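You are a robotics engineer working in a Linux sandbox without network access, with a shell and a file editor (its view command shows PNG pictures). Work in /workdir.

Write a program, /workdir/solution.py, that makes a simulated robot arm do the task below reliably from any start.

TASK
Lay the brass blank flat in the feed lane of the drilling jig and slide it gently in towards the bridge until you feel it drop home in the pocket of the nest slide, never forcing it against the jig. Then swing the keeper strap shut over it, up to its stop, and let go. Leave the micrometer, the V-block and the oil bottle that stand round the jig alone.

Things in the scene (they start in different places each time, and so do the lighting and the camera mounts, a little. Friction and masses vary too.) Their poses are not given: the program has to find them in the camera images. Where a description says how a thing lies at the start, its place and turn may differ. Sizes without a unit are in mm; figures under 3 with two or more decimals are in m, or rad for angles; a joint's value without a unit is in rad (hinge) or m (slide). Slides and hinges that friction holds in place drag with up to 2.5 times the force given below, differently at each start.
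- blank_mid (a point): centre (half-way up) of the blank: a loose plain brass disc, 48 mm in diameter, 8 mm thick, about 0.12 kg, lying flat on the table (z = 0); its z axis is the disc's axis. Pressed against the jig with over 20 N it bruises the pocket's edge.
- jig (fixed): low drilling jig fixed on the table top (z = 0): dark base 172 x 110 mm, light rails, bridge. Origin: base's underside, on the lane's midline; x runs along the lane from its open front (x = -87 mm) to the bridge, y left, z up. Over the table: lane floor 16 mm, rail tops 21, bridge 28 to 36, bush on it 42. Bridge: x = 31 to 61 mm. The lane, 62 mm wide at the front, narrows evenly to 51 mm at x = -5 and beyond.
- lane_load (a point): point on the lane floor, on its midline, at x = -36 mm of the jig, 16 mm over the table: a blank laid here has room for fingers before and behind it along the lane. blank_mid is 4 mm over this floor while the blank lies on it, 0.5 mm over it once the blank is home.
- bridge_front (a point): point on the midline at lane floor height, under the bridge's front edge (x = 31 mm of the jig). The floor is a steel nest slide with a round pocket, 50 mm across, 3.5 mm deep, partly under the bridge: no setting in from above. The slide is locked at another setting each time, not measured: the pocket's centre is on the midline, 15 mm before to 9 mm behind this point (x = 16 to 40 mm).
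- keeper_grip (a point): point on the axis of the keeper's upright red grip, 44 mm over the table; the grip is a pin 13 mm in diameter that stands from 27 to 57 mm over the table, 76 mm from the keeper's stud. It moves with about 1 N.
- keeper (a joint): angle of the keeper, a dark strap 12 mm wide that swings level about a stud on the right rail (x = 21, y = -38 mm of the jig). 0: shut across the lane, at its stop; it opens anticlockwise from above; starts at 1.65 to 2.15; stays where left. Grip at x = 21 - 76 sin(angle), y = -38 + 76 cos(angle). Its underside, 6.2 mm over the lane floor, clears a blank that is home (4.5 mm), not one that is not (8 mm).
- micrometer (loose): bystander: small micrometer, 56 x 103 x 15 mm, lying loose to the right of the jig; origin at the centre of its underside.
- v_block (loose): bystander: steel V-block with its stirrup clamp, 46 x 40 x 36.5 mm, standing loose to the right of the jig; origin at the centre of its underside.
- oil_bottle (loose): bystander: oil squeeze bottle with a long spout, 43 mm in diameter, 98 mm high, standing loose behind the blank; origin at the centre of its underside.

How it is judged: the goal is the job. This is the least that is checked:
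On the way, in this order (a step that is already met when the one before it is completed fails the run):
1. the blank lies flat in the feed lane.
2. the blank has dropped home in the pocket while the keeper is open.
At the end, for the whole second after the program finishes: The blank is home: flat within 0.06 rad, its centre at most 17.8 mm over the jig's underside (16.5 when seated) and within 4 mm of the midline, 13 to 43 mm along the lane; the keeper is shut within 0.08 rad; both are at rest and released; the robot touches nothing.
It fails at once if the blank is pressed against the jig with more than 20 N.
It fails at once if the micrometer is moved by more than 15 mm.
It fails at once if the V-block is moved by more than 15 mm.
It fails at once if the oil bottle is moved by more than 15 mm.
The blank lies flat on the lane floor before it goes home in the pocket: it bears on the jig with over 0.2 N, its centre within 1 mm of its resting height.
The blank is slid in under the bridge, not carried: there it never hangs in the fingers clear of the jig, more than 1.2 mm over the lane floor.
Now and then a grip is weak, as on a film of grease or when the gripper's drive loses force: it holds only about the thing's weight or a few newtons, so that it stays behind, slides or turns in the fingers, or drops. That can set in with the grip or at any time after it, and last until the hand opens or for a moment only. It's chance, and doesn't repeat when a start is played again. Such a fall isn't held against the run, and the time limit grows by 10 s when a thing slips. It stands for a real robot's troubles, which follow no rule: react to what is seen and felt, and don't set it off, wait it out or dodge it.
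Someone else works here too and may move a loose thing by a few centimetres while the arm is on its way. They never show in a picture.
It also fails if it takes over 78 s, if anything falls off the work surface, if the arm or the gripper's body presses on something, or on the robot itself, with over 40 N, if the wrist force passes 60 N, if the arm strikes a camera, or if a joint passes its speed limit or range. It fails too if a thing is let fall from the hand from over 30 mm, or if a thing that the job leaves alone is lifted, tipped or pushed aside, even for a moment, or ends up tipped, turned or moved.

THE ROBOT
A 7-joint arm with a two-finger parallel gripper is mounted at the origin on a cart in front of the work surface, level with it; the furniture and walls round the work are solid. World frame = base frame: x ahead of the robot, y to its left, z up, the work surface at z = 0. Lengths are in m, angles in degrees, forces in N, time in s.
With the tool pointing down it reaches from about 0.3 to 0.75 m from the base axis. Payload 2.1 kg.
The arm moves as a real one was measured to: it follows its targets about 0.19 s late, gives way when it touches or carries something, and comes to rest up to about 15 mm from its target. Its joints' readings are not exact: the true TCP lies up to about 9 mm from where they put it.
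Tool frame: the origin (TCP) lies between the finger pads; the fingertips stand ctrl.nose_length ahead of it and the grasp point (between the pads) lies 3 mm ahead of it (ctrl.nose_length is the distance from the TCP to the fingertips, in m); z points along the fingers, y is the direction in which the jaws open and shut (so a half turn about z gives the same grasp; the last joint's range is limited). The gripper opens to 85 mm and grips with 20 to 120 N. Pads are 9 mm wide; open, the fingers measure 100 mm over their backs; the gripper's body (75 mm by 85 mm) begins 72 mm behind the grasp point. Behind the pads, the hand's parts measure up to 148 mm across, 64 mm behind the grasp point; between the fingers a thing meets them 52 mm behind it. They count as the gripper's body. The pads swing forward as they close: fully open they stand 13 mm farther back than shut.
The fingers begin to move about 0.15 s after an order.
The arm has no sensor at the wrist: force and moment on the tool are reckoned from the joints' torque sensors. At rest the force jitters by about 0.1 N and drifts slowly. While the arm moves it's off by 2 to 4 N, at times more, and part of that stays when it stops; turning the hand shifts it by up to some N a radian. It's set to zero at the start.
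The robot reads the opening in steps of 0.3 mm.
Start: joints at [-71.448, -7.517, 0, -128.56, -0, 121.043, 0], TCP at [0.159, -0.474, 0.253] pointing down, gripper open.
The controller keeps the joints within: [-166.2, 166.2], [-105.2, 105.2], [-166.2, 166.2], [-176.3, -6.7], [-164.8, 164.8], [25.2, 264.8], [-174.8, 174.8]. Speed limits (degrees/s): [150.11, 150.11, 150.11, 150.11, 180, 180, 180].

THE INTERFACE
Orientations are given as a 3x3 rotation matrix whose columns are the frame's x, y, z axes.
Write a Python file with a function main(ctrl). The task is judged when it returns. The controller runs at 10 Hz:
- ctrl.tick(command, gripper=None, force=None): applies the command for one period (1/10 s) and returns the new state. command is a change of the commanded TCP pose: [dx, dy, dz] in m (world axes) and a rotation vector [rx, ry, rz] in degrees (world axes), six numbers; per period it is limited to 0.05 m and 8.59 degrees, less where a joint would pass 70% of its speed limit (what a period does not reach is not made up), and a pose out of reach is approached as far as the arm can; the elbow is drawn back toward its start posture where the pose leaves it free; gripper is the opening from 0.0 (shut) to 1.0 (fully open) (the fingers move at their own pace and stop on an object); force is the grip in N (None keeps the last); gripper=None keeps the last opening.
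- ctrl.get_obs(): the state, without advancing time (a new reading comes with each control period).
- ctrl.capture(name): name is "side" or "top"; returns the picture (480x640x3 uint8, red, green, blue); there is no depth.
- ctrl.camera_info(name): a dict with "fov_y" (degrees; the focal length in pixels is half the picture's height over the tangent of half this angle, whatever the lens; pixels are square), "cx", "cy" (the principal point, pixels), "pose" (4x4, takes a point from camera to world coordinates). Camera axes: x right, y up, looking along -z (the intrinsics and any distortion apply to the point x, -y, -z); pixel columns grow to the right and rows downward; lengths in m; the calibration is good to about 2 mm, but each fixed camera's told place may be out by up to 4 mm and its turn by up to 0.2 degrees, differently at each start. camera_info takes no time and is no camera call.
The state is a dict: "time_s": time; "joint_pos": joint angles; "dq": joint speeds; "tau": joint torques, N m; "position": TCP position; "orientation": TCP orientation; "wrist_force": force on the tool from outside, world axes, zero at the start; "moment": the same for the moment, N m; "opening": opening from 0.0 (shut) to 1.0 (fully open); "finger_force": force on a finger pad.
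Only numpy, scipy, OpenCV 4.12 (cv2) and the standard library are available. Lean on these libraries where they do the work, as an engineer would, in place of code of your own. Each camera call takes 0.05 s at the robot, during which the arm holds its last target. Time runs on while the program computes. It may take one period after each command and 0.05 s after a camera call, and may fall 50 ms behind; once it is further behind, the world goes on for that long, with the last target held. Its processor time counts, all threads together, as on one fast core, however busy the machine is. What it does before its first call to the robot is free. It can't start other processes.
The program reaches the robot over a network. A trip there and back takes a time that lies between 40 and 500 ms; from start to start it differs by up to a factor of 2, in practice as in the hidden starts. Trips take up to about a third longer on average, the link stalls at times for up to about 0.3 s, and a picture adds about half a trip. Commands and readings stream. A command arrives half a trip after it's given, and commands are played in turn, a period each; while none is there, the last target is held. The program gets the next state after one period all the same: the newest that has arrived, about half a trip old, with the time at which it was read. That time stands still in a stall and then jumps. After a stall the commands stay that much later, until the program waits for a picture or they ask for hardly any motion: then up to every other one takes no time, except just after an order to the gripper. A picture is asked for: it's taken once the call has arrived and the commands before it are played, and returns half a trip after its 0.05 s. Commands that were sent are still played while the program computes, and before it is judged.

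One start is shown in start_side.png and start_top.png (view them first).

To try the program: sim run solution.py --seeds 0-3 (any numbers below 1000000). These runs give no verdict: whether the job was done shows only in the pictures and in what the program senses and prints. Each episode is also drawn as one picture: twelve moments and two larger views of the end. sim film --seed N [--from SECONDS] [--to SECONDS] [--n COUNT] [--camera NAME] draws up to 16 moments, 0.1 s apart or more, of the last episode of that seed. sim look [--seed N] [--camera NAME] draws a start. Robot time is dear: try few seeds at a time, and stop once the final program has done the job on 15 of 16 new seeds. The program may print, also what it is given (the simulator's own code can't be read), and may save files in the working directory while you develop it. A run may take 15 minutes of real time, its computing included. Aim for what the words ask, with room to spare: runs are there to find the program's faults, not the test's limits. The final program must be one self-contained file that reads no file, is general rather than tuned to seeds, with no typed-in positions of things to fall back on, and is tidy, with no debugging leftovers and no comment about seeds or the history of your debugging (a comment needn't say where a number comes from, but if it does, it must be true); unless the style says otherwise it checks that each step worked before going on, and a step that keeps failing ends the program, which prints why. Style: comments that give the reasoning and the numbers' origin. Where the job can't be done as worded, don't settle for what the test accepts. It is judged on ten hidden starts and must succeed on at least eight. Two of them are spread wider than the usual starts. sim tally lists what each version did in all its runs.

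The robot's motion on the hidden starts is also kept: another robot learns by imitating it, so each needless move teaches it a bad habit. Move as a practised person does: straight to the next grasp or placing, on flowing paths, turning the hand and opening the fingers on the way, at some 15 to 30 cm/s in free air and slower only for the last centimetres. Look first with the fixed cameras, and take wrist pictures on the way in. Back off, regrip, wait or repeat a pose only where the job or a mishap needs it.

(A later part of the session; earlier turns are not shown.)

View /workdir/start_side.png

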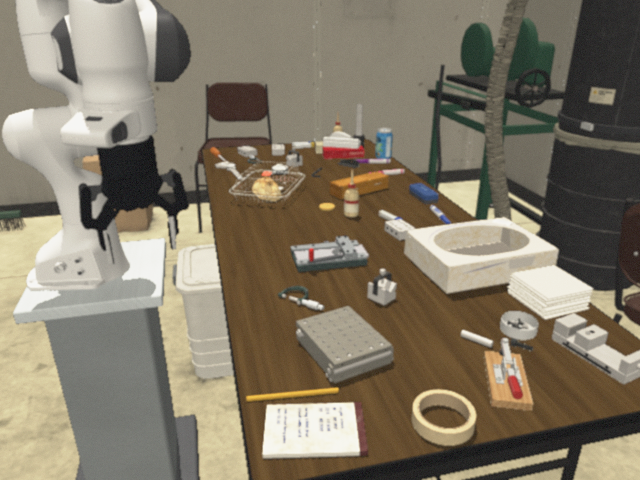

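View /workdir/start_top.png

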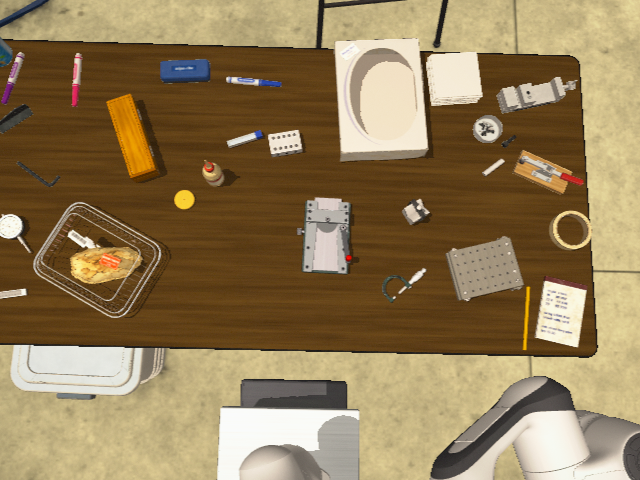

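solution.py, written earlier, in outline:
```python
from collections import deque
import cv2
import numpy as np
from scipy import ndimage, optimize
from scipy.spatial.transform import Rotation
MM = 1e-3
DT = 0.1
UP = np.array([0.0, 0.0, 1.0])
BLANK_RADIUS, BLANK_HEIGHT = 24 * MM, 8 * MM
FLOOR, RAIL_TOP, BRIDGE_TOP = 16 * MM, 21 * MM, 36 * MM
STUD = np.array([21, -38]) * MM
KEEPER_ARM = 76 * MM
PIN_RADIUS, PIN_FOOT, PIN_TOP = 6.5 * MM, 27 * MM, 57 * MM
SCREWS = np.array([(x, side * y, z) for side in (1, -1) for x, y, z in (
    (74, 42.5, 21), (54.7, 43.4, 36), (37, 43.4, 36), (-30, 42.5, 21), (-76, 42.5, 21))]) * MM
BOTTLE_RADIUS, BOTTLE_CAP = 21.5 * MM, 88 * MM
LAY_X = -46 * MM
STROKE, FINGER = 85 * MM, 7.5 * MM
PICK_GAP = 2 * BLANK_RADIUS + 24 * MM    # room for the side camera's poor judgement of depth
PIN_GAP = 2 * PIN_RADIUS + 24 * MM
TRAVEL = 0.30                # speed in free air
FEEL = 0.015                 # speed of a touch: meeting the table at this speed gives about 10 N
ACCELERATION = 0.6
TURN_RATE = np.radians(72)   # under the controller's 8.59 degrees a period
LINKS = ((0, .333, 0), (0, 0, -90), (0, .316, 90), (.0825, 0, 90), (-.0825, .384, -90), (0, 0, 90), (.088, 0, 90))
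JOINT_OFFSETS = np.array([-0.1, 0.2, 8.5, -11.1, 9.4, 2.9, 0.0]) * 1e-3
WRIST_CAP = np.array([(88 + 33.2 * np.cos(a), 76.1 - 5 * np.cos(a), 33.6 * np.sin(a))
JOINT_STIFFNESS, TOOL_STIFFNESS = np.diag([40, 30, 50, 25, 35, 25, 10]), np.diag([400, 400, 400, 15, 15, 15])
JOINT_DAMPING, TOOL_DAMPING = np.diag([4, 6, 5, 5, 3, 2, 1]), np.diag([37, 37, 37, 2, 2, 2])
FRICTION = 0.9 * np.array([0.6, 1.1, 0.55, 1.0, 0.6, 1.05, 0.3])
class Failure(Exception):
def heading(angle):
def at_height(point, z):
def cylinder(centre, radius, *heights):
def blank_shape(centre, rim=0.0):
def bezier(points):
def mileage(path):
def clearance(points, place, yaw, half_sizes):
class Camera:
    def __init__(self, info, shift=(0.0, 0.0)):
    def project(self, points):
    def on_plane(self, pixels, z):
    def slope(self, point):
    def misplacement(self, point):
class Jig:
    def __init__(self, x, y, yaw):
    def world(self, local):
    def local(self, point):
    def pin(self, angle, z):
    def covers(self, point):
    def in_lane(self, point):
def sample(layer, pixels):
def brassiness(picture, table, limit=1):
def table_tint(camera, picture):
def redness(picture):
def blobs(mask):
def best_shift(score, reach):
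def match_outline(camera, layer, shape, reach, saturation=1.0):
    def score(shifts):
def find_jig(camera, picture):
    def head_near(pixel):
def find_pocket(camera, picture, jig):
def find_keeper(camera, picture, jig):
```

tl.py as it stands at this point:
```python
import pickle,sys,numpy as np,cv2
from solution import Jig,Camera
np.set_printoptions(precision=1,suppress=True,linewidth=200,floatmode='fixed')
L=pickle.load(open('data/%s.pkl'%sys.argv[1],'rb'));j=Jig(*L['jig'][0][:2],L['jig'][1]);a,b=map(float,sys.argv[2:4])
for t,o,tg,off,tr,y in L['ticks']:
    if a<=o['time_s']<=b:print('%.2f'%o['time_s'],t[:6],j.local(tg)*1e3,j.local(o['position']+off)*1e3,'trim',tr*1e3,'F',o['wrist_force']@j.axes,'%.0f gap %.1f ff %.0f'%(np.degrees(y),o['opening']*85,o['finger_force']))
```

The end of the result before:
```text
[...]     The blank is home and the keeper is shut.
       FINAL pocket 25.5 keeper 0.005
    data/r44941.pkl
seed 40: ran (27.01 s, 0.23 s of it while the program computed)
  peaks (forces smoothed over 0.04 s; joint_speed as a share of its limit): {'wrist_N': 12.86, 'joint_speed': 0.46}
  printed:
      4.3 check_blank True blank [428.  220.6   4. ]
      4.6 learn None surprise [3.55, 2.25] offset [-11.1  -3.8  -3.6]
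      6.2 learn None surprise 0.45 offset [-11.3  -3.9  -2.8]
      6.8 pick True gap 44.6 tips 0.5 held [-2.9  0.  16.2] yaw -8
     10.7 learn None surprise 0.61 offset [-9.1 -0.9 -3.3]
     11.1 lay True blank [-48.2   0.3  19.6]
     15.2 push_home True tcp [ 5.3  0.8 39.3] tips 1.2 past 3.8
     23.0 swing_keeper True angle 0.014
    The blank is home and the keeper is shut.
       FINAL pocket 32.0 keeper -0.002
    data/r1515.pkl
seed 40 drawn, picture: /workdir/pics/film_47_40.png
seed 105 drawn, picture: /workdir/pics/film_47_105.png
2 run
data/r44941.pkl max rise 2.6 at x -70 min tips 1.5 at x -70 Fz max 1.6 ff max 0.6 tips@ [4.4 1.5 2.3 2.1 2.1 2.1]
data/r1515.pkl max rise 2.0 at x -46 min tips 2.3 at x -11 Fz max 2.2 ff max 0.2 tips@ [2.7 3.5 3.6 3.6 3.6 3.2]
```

```bash
cd /workdir && sim run solution.py --seeds 110-117
```

```text
seed 110: ran (24.26 s, 0.22 s of it while the program computed)
  peaks (forces smoothed over 0.04 s; joint_speed as a share of its limit): {'wrist_N': 15.54, 'joint_speed': 0.46}
  printed:
    The blank is home and the keeper is shut.
seed 111: ran (22.74 s, 0.2 s of it while the program computed)
  peaks (forces smoothed over 0.04 s; joint_speed as a share of its limit): {'wrist_N': 12.39, 'joint_speed': 0.45}
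  printed:
    The blank is home and the keeper is shut.
seed 112: ran (24.13 s, 0.15 s of it while the program computed)
  peaks (forces smoothed over 0.04 s; joint_speed as a share of its limit): {'wrist_N': 11.74, 'joint_speed': 0.45}
  printed:
    The blank is home and the keeper is shut.
seed 113: ran (23.81 s, 0.22 s of it while the program computed)
  peaks (forces smoothed over 0.04 s; joint_speed as a share of its limit): {'wrist_N': 11.58, 'joint_speed': 0.44}
  printed:
    The blank is home and the keeper is shut.
seed 114: ran (24.05 s, 0.17 s of it while the program computed)
  peaks (forces smoothed over 0.04 s; joint_speed as a share of its limit): {'wrist_N': 13.46, 'joint_speed': 0.44}
  printed:
    The blank is home and the keeper is shut.
seed 115: ran (21.71 s, 0.17 s of it while the program computed)
  peaks (forces smoothed over 0.04 s; joint_speed as a share of its limit): {'wrist_N': 13.32, 'joint_speed': 0.45}
  printed:
    The blank is home and the keeper is shut.
seed 116: ran (25.22 s, 0.16 s of it while the program computed)
  peaks (forces smoothed over 0.04 s; joint_speed as a share of its limit): {'wrist_N': 13.41, 'joint_speed': 0.45}
  printed:
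    The blank is home and the keeper is shut.
seed 117: ran (40.88 s, 0.27 s of it while the program computed)
  peaks (forces smoothed over 0.04 s; joint_speed as a share of its limit): {'wrist_N': 17.95, 'joint_speed': 0.46}; upsets: ['blank was moved 29 mm at 3.0 s']
  printed:
    I did not feel the blank stop in the pocket.
    The blank is home and the keeper is shut.
seed 110 drawn, picture: /workdir/pics/film_55_110.png
seed 111 drawn, picture: /workdir/pics/film_55_111.png
seed 112 drawn, picture: /workdir/pics/film_55_112.png
seed 113 drawn, picture: /workdir/pics/film_55_113.png
seed 114 drawn, picture: /workdir/pics/film_55_114.png
seed 115 drawn, picture: /workdir/pics/film_55_115.png
seed 116 drawn, picture: /workdir/pics/film_55_116.png
seed 117 drawn, picture: /workdir/pics/film_55_117.png
8 run
```

View /workdir/pics/film_55_117.png

```bash
cd /workdir && sim film --seed 117 --from 9 --to 24 --n 16 --camera top;sim film --seed 117 --from 9 --to 16 --n 4 --camera side
```

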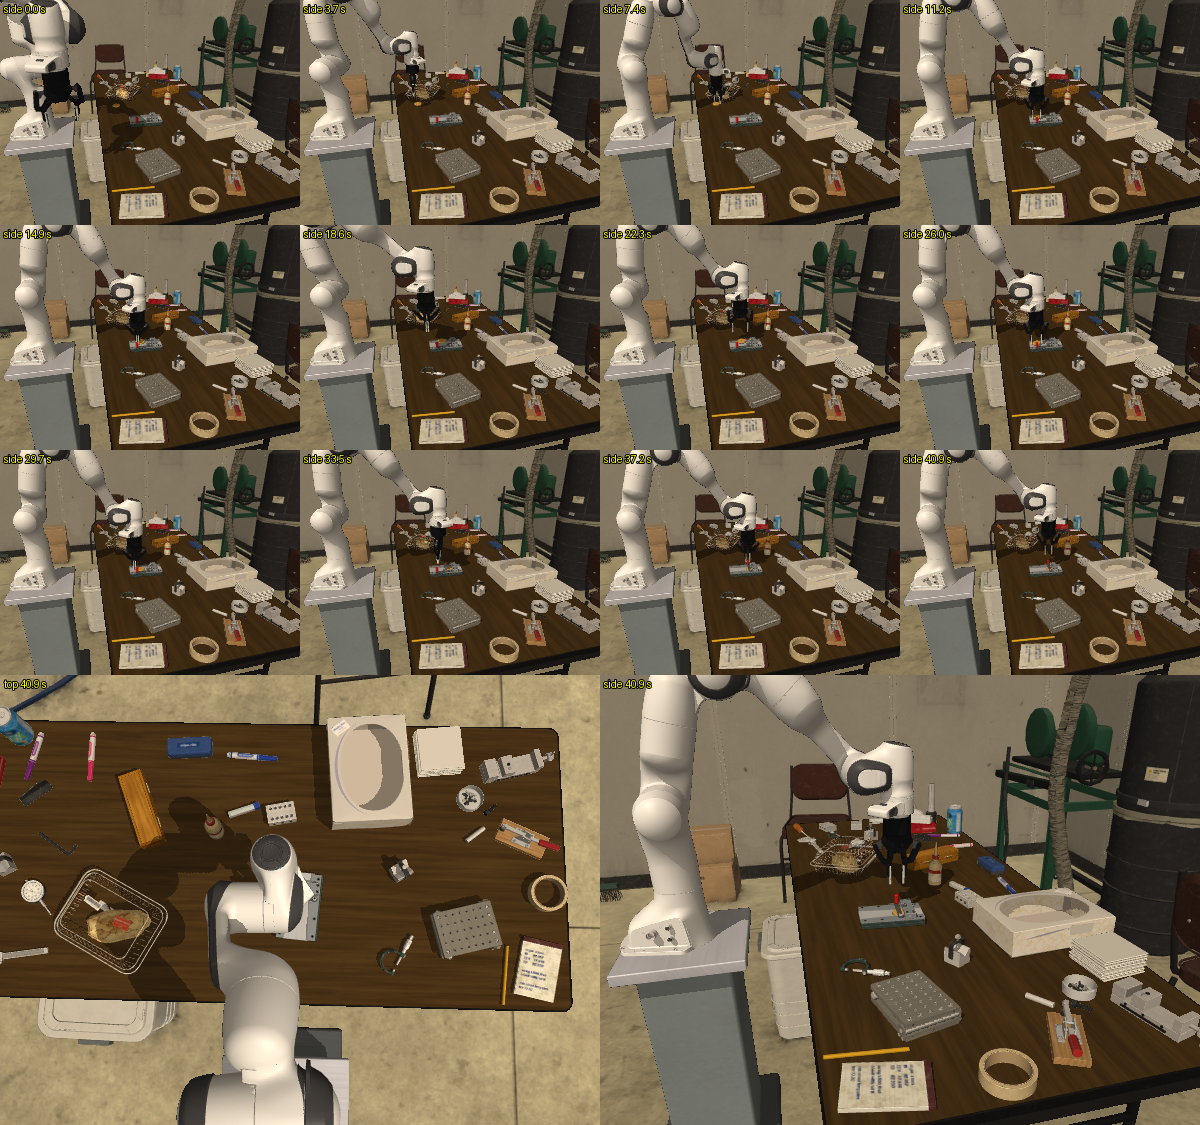

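```text
picture: /workdir/pics/part_4_117.png
picture: /workdir/pics/part_5_117.png
```

View /workdir/pics/part_4_117.png

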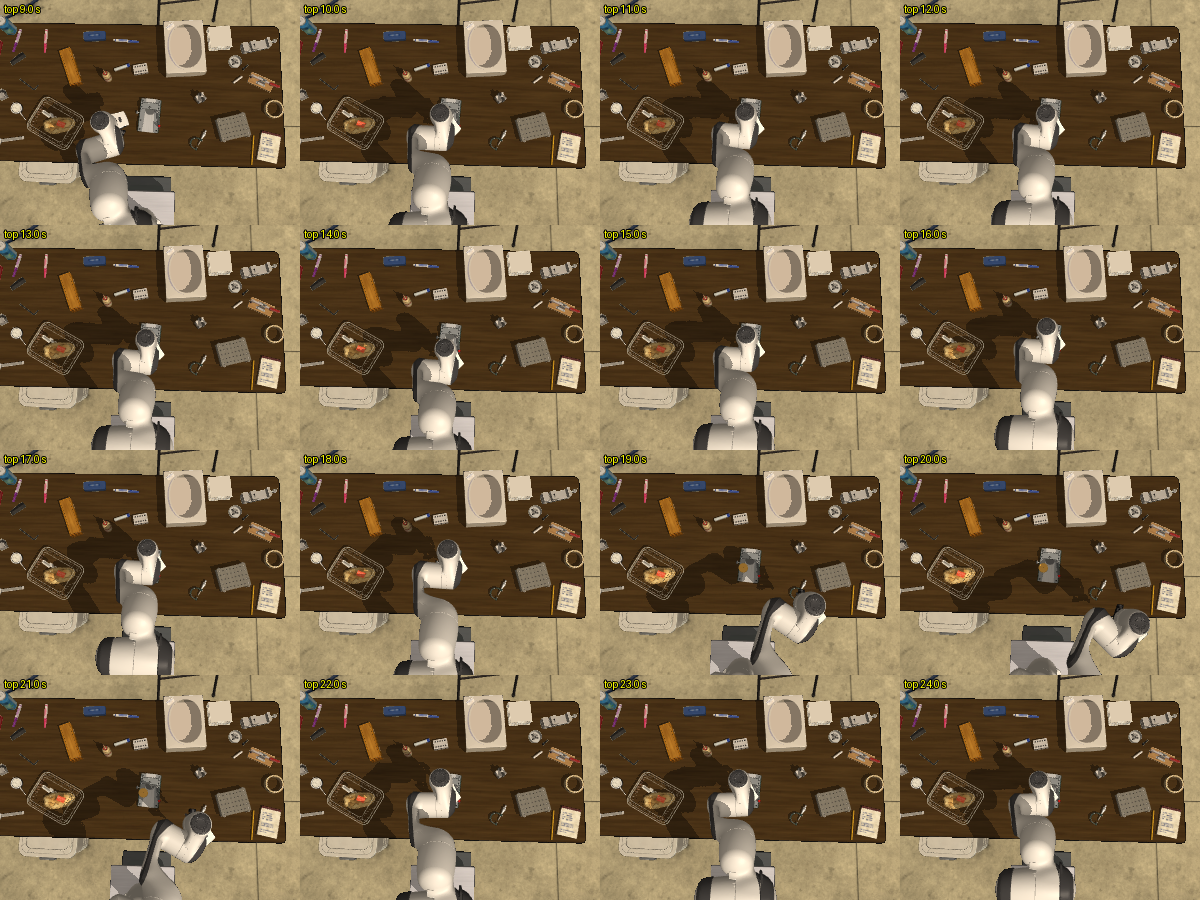

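```bash
cd /workdir && . mk.sh; mk 0 0; sim run dev.py --seeds 117
```

```text
seed 117: ran (40.68 s, 0.23 s of it while the program computed)
  peaks (forces smoothed over 0.04 s; joint_speed as a share of its limit): {'wrist_N': 18.13, 'joint_speed': 0.46}; upsets: ['blank was moved 29 mm at 3.0 s']
  printed:
      4.5 check_blank True blank [416.7 302.1   4. ]
      4.8 learn None surprise [-0.7, 0.05] offset [-7.6  3.1 -3.4]
      6.6 learn None surprise 0.65 offset [-7.9  3.4 -2.4]
      7.3 pick True gap 34.2 tips -0.0 held [-0.3  0.  17. ] yaw 49
     12.2 learn None surprise -1.16 offset [-5.5  6.3 -3.7]
     12.7 lay True blank [-46.7   0.6  20.7]
    I did not feel the blank stop in the pocket.
     20.0 start_afresh None blank [516.7  10.4  22.5] local [-16.   31.2  22.5]
     20.0 push_home False tcp [-223.5 -318.3  167.3] tips 129.2 past -221.0
     24.4 pick True gap 44.6 tips 21.6 held [-2.1  0.  18.8] yaw -95
     27.6 learn None surprise 3.83 offset [-4.5  6.1 -2.4]
     28.0 lay True blank [-41.6  -0.4  17.2]
     32.0 push_home True tcp [ 2.6 -0.3 39.3] tips 1.2 past 5.1
     39.3 swing_keeper True angle 0.001
    The blank is home and the keeper is shut.
    data/r55529.pkl
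seed 117 drawn, picture: /workdir/pics/film_56_117.png
1 run
```

```bash
cd /workdir && python3 tl.py r55529 4.4 13 | cut -c1-150; cat > v.py <<'E'
import pickle,sys,numpy as np,cv2
from solution import *
L=pickle.load(open('data/%s.pkl'%sys.argv[1],'rb'))
class C:
    nose_length=.0095
    def __init__(s):s.i=0
    def camera_info(s,n):return L['info'][n]
    def capture(s,n):s.i+=1;return L['pics'][s.i-1][1]
    def get_obs(s):return L['pics'][1][2]
J=Job(C());b0=J.blank.copy();print([p[0] for p in L['pics']],b0,J.tint,np.degrees(J.grasp_yaw()),J.side_at_blank.centre)
J.check_blank(L['pics'][2][1]);print(J.blank,np.degrees(J.grasp_yaw()))
def crop(im,cam,pts,r=40,k=7):
    u,v=cam.project(b0).round().astype(int);c=cv2.resize(im[v-r:v+r,u-r:u+r],None,fx=k,fy=k,interpolation=cv2.INTER_NEAREST).copy()
    for P,col in pts:
        for p in cam.project(P):cv2.circle(c,tuple(((p-(u-r,v-r)+.5)*k).astype(int).tolist()),1,col,-1)
    return c
S=J.side_at_blank;g=lambda x:np.repeat(np.uint8(np.clip(x,0,255))[...,None],3,2)
pts=[(blank_shape(b0),(0,255,0)),(blank_shape(J.blank,5.5e-3),(255,0,255))]
br=brassiness(L['pics'][2][1],J.tint,4)*~J.other_yellow
a=np.hstack([crop(L['pics'][1][1],S,pts[:1]),crop(L['pics'][2][1],S,[]),crop(g(br*100),S,pts)])
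b=np.hstack([crop(L['pics'][0][1],J.top,pts+[(J.clutter,(0,0,255))],56,5),crop(L['pics'][3][1],J.top,pts,56,5),crop(g(J.other_yellow*255),S,pts)])
cv2.imwrite('v.png',np.vstack([a,b])[...,::-1])
E
python3 v.py r55529
```

View /workdir/v.png

```text
4.60 settle [-151.7  266.5   68.2] [-153.8  263.9   65.0] trim [0.6 0.6 0.6] F [-0.9  2.8  0.4] -5 gap 72.1 ff 0
4.94 pick [-150.4  273.5   67.6] [-151.7  267.1   66.9] trim [0.7 0.8 0.9] F [-1.9  2.2  0.2] -1 gap 72.1 ff 0
5.04 pick [-147.8  283.7   65.9] [-151.1  267.7   67.6] trim [0.7 0.8 1.0] F [-1.9  1.5 -0.5] 6 gap 72.1 ff 0
5.14 pick [-145.3  293.7   63.4] [-150.9  268.2   67.9] trim [0.7 0.8 1.0] F [-1.6  2.1 -0.4] 13 gap 72.1 ff 0
5.23 pick [-142.9  303.1   58.9] [-149.9  271.0   67.9] trim [0.6 0.8 1.0] F [-0.8  2.2  0.1] 20 gap 72.1 ff 0
5.33 pick [-141.2  309.9   51.0] [-148.1  278.2   67.3] trim [0.6 0.8 1.0] F [1.3 2.3 0.7] 28 gap 72.1 ff 0
5.44 pick [-140.5  312.6   41.0] [-145.9  289.0   65.5] trim [0.6 0.8 1.0] F [-2.0  2.5  1.2] 35 gap 72.1 ff 0
5.54 pick [-140.3  313.2   33.5] [-144.0  298.7   61.7] trim [0.6 0.8 1.0] F [-1.5  3.4  0.4] 40 gap 72.1 ff 0
5.64 pick [-140.3  313.3   28.0] [-143.0  305.6   54.8] trim [0.6 0.8 1.0] F [-0.8  4.1  0.9] 43 gap 72.1 ff 0
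5.74 pick [-140.3  313.4   24.1] [-142.6  309.8   45.8] trim [0.6 0.8 1.0] F [-2.2  5.4  1.4] 46 gap 72.1 ff 0
5.84 pick [-140.3  313.4   21.2] [-142.6  311.4   36.5] trim [0.6 0.8 1.0] F [-2.3  4.7 -0.2] 48 gap 72.1 ff 0
5.94 pick [-140.3  313.4   19.2] [-142.5  311.5   28.5] trim [0.7 0.8 1.0] F [-3.9  4.5  1.2] 49 gap 72.1 ff 0
6.04 feel [-140.3  313.4   17.7] [-142.1  311.2   22.7] trim [0.8 0.9 1.0] F [-2.9  4.4  1.7] 49 gap 72.1 ff 0
6.14 feel [-140.3  313.4   16.2] [-141.8  311.2   19.1] trim [0.9 1.0 1.0] F [-2.5  4.1 -0.0] 49 gap 72.1 ff 0
6.24 feel [-140.3  313.4   14.7] [-141.3  311.1   16.8] trim [1.0 1.1 1.0] F [-2.7  3.8  1.8] 49 gap 72.1 ff 0
6.34 feel [-140.3  313.4   13.2] [-141.1  311.3   15.4] trim [1.1 1.3 1.0] F [-3.0  4.2  1.7] 49 gap 72.1 ff 0
6.43 feel [-140.3  313.4   11.7] [-140.9  311.4   14.4] trim [1.2 1.5 1.0] F [-3.4  5.3  0.5] 49 gap 72.1 ff 0
6.54 feel [-140.3  313.4   10.2] [-140.3  311.1   13.3] trim [1.3 1.8 1.0] F [-4.2  5.3  1.1] 49 gap 72.1 ff 0
6.63 feel [-140.3  313.4    8.7] [-140.0  311.0   12.7] trim [1.3 2.1 1.0] F [-6.3  1.8  8.2] 49 gap 72.1 ff 3
6.74 move_f [-139.6  311.0   16.1] [-139.6  311.0   13.2] trim [1.3 2.1 1.0] F [-6.5  1.9 11.6] 49 gap 72.1 ff 5
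6.84 move_f [-139.6  311.0   19.0] [-139.6  311.0   13.2] trim [1.3 2.1 1.0] F [-6.7  1.6 12.4] 49 gap 72.1 ff 6
6.94 move_f [-139.6  311.0   19.0] [-139.8  311.5   13.8] trim [1.3 2.1 1.0] F [-16.8   2.7  30.6] 49 gap 69.8 ff 17
7.04 move_f [-139.6  311.0   19.0] [-141.6  314.7   18.3] trim [1.3 2.1 1.0] F [-3.2  6.4 -1.4] 49 gap 55.0 ff 0
7.14 move_f [-139.6  311.0   19.0] [-140.0  314.2   20.3] trim [1.3 2.1 1.0] F [-3.8  4.5  0.0] 49 gap 39.9 ff 0
7.23 move_f [-139.6  311.0   19.0] [-139.8  314.6   21.7] trim [1.3 2.1 1.0] F [-3.2  5.0 -0.6] 49 gap 34.2 ff 32
7.33 move_f [-139.6  311.0   19.0] [-139.3  313.0   21.0] trim [1.3 2.1 1.0] F [-4.1  6.1  4.0] 49 gap 34.2 ff 33
7.44 lay [-139.6  311.0   25.0] [-138.8  312.6   21.1] trim [1.3 1.9 0.8] F [-3.3  5.2  3.0] 49 gap 34.2 ff 33
7.54 lay [-139.5  310.6   37.0] [-138.7  312.5   21.0] trim [1.2 1.8 0.7] F [-4.1  4.4  4.6] 49 gap 34.2 ff 33
7.64 lay [-138.6  307.5   51.8] [-138.7  312.6   21.3] trim [1.2 1.8 0.7] F [-3.0  4.6 -0.8] 49 gap 34.2 ff 32
7.74 lay [-135.9  298.6   63.5] [-138.8  312.2   22.9] trim [1.2 1.7 0.7] F [-3.4  5.6 -2.0] 48 gap 34.2 ff 32
7.84 lay [-132.0  285.7   70.4] [-138.4  311.1   28.5] trim [1.1 1.6 0.7] F [-3.3  6.0 -2.7] 41 gap 34.2 ff 33
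7.93 lay [-127.8  271.7   74.4] [-136.9  309.0   38.2] trim [1.1 1.6 0.7] F [-3.0  6.2 -3.5] 34 gap 34.2 ff 33
8.04 lay [-123.5  257.3   77.0] [-133.4  302.6   52.7] trim [1.0 1.6 0.7] F [-2.3  6.7 -1.2] 26 gap 34.2 ff 33
8.13 lay [-119.1  242.9   78.7] [-128.9  292.4   63.8] trim [0.9 1.6 0.7] F [-2.5  6.0 -1.1] 19 gap 34.2 ff 33
8.24 lay [-114.8  228.3   79.8] [-123.6  276.8   72.7] trim [0.9 1.5 0.8] F [-1.2  5.7 -0.8] 12 gap 34.2 ff 33
8.34 lay [-110.4  213.8   80.6] [-119.3  261.0   76.8] trim [0.8 1.4 0.8] F [-1.9  5.4 -1.2] 5 gap 34.2 ff 33
8.44 lay [-106.0  199.3   81.1] [-116.4  245.4   77.9] trim [0.7 1.4 0.8] F [-1.8  5.1 -0.6] -2 gap 34.2 ff 33
8.53 lay [-101.6  184.7   81.5] [-114.3  231.7   77.5] trim [0.7 1.3 0.8] F [-1.6  6.0  0.3] -10 gap 34.2 ff 33
8.64 lay [-97.3 170.2  81.6] [-111.5  216.0   76.8] trim [0.6 1.3 0.8] F [-0.8  5.2 -0.1] -17 gap 34.2 ff 33
8.73 lay [-92.9 155.6  81.6] [-108.4  203.2   76.7] trim [0.6 1.3 0.9] F [-1.2  3.6 -1.7] -24 gap 34.2 ff 33
8.83 lay [-88.5 141.1  81.5] [-104.6  189.1   77.1] trim [0.6 1.2 0.9] F [-0.3  4.4 -0.6] -31 gap 34.2 ff 33
8.94 lay [-84.1 126.5  81.3] [-100.1  173.5   77.5] trim [0.6 1.2 0.9] F [-0.3  3.7 -1.3] -38 gap 34.2 ff 33
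9.04 lay [-79.8 112.0  80.9] [-95.8 158.8  77.8] trim [0.6 1.2 1.0] F [-1.6  3.4 -0.4] -46 gap 34.2 ff 33
9.14 lay [-75.4  97.4  80.4] [-91.5 144.2  77.9] trim [0.6 1.1 1.0] F [-0.2  1.5 -0.6] -53 gap 34.2 ff 33
9.24 lay [-71.0  82.9  79.8] [-87.4 129.5  77.8] trim [0.6 1.1 1.1] F [-0.4  2.1  0.4] -60 gap 34.2 ff 33
9.34 lay [-66.6  68.3  78.9] [-83.2 115.0  77.6] trim [0.6 1.0 1.1] F [-1.3  1.0 -1.4] -67 gap 34.2 ff 33
9.44 lay [-62.3  53.8  77.8] [-79.0 100.6  77.6] trim [0.6 1.0 1.2] F [-1.2  1.7 -0.6] -74 gap 34.2 ff 33
9.53 lay [-57.9  39.3  76.2] [-75.6  87.4  77.6] trim [0.7 1.0 1.2] F [-1.5  0.1 -0.5] -82 gap 34.2 ff 33
9.64 lay [-53.6  25.0  73.9] [-72.0  72.2  77.1] trim [0.7 0.9 1.2] F [-0.7  0.4 -0.9] -89 gap 34.2 ff 33
9.73 lay [-49.9  12.5  70.4] [-67.6  59.8  75.8] trim [0.7 0.9 1.3] F [-2.3 -0.5 -1.3] -95 gap 34.2 ff 33
9.84 lay [-47.4   4.4  65.6] [-62.4  44.9  73.3] trim [0.7 0.9 1.3] F [-3.0 -0.6 -2.4] -95 gap 34.2 ff 33
9.93 lay [-46.3   0.8  59.8] [-58.4  32.2  70.7] trim [0.8 0.9 1.4] F [-2.6 -1.9 -1.2] -95 gap 34.2 ff 33
10.04 lay [-46.1  -0.1  54.8] [-54.6  18.0  67.2] trim [0.8 0.9 1.4] F [-2.2  0.1 -0.5] -95 gap 34.2 ff 33
10.14 lay [-46.0  -0.3  51.2] [-51.7   7.4  63.3] trim [0.8 0.9 1.4] F [-1.4 -2.4 -0.4] -95 gap 34.2 ff 33
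10.24 lay [-46.0  -0.3  48.5] [-49.8   0.1  58.4] trim [0.9 0.9 1.5] F [-1.7 -2.3  0.5] -95 gap 34.2 ff 33
10.34 lay [-46.0  -0.3  47.0] [-49.1  -3.9  53.2] trim [0.9 0.9 1.5] F [-2.6 -2.0 -1.1] -95 gap 34.2 ff 33
10.44 settle [-46.0  -0.3  47.0] [-49.2  -4.7  48.3] trim [1.0 1.0 1.5] F [-2.2 -1.5 -0.6] -95 gap 34.2 ff 33
10.54 settle [-46.0  -0.3  47.0] [-49.4  -4.0  44.7] trim [1.2 1.1 1.5] F [-3.1 -1.7 -1.1] -95 gap 34.2 ff 33
10.64 settle [-46.0  -0.3  47.0] [-49.3  -3.1  42.8] trim [1.4 1.4 1.7] F [-2.7 -3.2 -0.5] -95 gap 34.2 ff 33
10.74 settle [-46.0  -0.3  47.0] [-48.8  -2.0  42.7] trim [1.7 1.6 2.0] F [-1.9 -3.1 -1.2] -95 gap 34.2 ff 32
10.84 settle [-46.0  -0.3  47.0] [-47.3  -0.6  43.6] trim [2.1 1.8 2.3] F [-2.5 -2.3 -1.1] -95 gap 34.2 ff 33
10.94 feel [-46.0  -0.3  45.9] [-46.1   0.4  44.5] trim [2.2 1.8 2.7] F [-1.5 -2.4 -1.0] -95 gap 34.2 ff 33
11.04 feel [-46.0  -0.3  44.8] [-45.4   0.9  45.0] trim [2.2 1.8 2.7] F [-2.2 -2.4 -1.3] -95 gap 34.2 ff 33
11.13 feel [-46.0  -0.3  43.7] [-45.0   1.1  45.1] trim [2.2 1.8 2.7] F [-2.0 -2.3 -0.8] -95 gap 34.2 ff 33
11.24 feel [-46.0  -0.3  42.6] [-45.2   1.2  44.8] trim [2.2 1.8 2.7] F [-2.4 -2.3 -0.9] -95 gap 34.2 ff 33
11.34 feel [-46.0  -0.3  41.5] [-45.2   1.1  43.7] trim [2.2 1.8 2.7] F [-2.2 -2.9 -1.2] -95 gap 34.2 ff 33
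11.44 feel [-46.0  -0.3  40.4] [-45.9   0.9  42.3] trim [2.1 1.6 2.7] F [-1.4 -3.0 -0.0] -95 gap 34.2 ff 32
11.54 feel [-46.0  -0.3  39.3] [-46.3   0.7  41.4] trim [2.1 1.5 2.7] F [-0.7 -2.3  0.5] -95 gap 34.2 ff 32
11.64 feel [-46.0  -0.3  38.2] [-46.4   0.6  41.1] trim [2.1 1.3 2.7] F [-1.6 -2.8  0.9] -95 gap 34.2 ff 32
11.74 feel [-46.0  -0.3  37.1] [-46.5   0.6  40.7] trim [2.1 1.3 2.7] F [-1.3 -2.8  1.2] -95 gap 34.2 ff 32
11.83 feel [-46.0  -0.3  36.0] [-46.5   0.5  40.2] trim [2.1 1.3 2.7] F [-0.8 -2.2  0.8] -95 gap 34.2 ff 32
11.94 feel [-46.0  -0.3  34.9] [-46.5   0.4  39.3] trim [2.2 1.2 2.7] F [-0.7 -2.3  1.0] -95 gap 34.2 ff 32
12.04 feel [-46.0  -0.3  33.8] [-46.5   0.4  38.5] trim [2.3 1.1 2.7] F [-1.3 -2.3  1.1] -95 gap 34.2 ff 32
12.14 feel [-46.0  -0.3  32.7] [-46.4   0.3  38.2] trim [2.3 1.0 2.7] F [-2.4 -2.7  3.5] -95 gap 34.2 ff 32
12.24 feel [-46.0  -0.3  31.6] [-46.4   0.2  38.2] trim [2.3 1.0 2.7] F [-2.1 -2.8  4.2] -95 gap 34.2 ff 32
12.33 move_f [-46.7   0.4  37.7] [-46.7   0.4  37.7] trim [2.3 1.0 2.7] F [-2.5 -2.8  5.2] -95 gap 34.2 ff 33
12.44 move_f [-46.7   0.4  37.7] [-46.7   0.4  37.6] trim [2.3 1.0 2.7] F [-2.4 -2.9  6.0] -95 gap 34.2 ff 33
12.54 move_f [-46.7   0.4  37.7] [-46.6   0.3  37.7] trim [2.3 1.0 2.7] F [-0.6 -3.3  2.2] -95 gap 35.6 ff 18
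12.64 move_f [-46.7   0.4  37.7] [-46.6   0.1  37.7] trim [2.3 1.0 2.7] F [-1.6 -2.8  1.3] -95 gap 50.0 ff 0
12.74 move_f [-46.7   0.4  37.7] [-46.6   0.3  37.7] trim [2.3 1.0 2.7] F [-1.7 -3.0  1.3] -95 gap 58.0 ff 0
12.84 push_h [-46.8   0.4  43.7] [-46.6   0.6  37.7] trim [2.3 1.0 2.7] F [-2.3 -2.4  0.7] -95 gap 58.0 ff 0
12.94 push_h [-49.7   0.4  55.1] [-46.6   1.0  37.7] trim [2.3 1.0 2.7] F [-2.8 -2.3  0.9] -95 gap 58.0 ff 0
['top', 'side', 'side', 'top', 'top', 'side'] [0.40134707 0.25635217 0.004     ] 19.466404 -5.294862252034789 [325.73490599 241.94968295]
[0.41666919 0.30211795 0.004     ] 49.295193650383496
```

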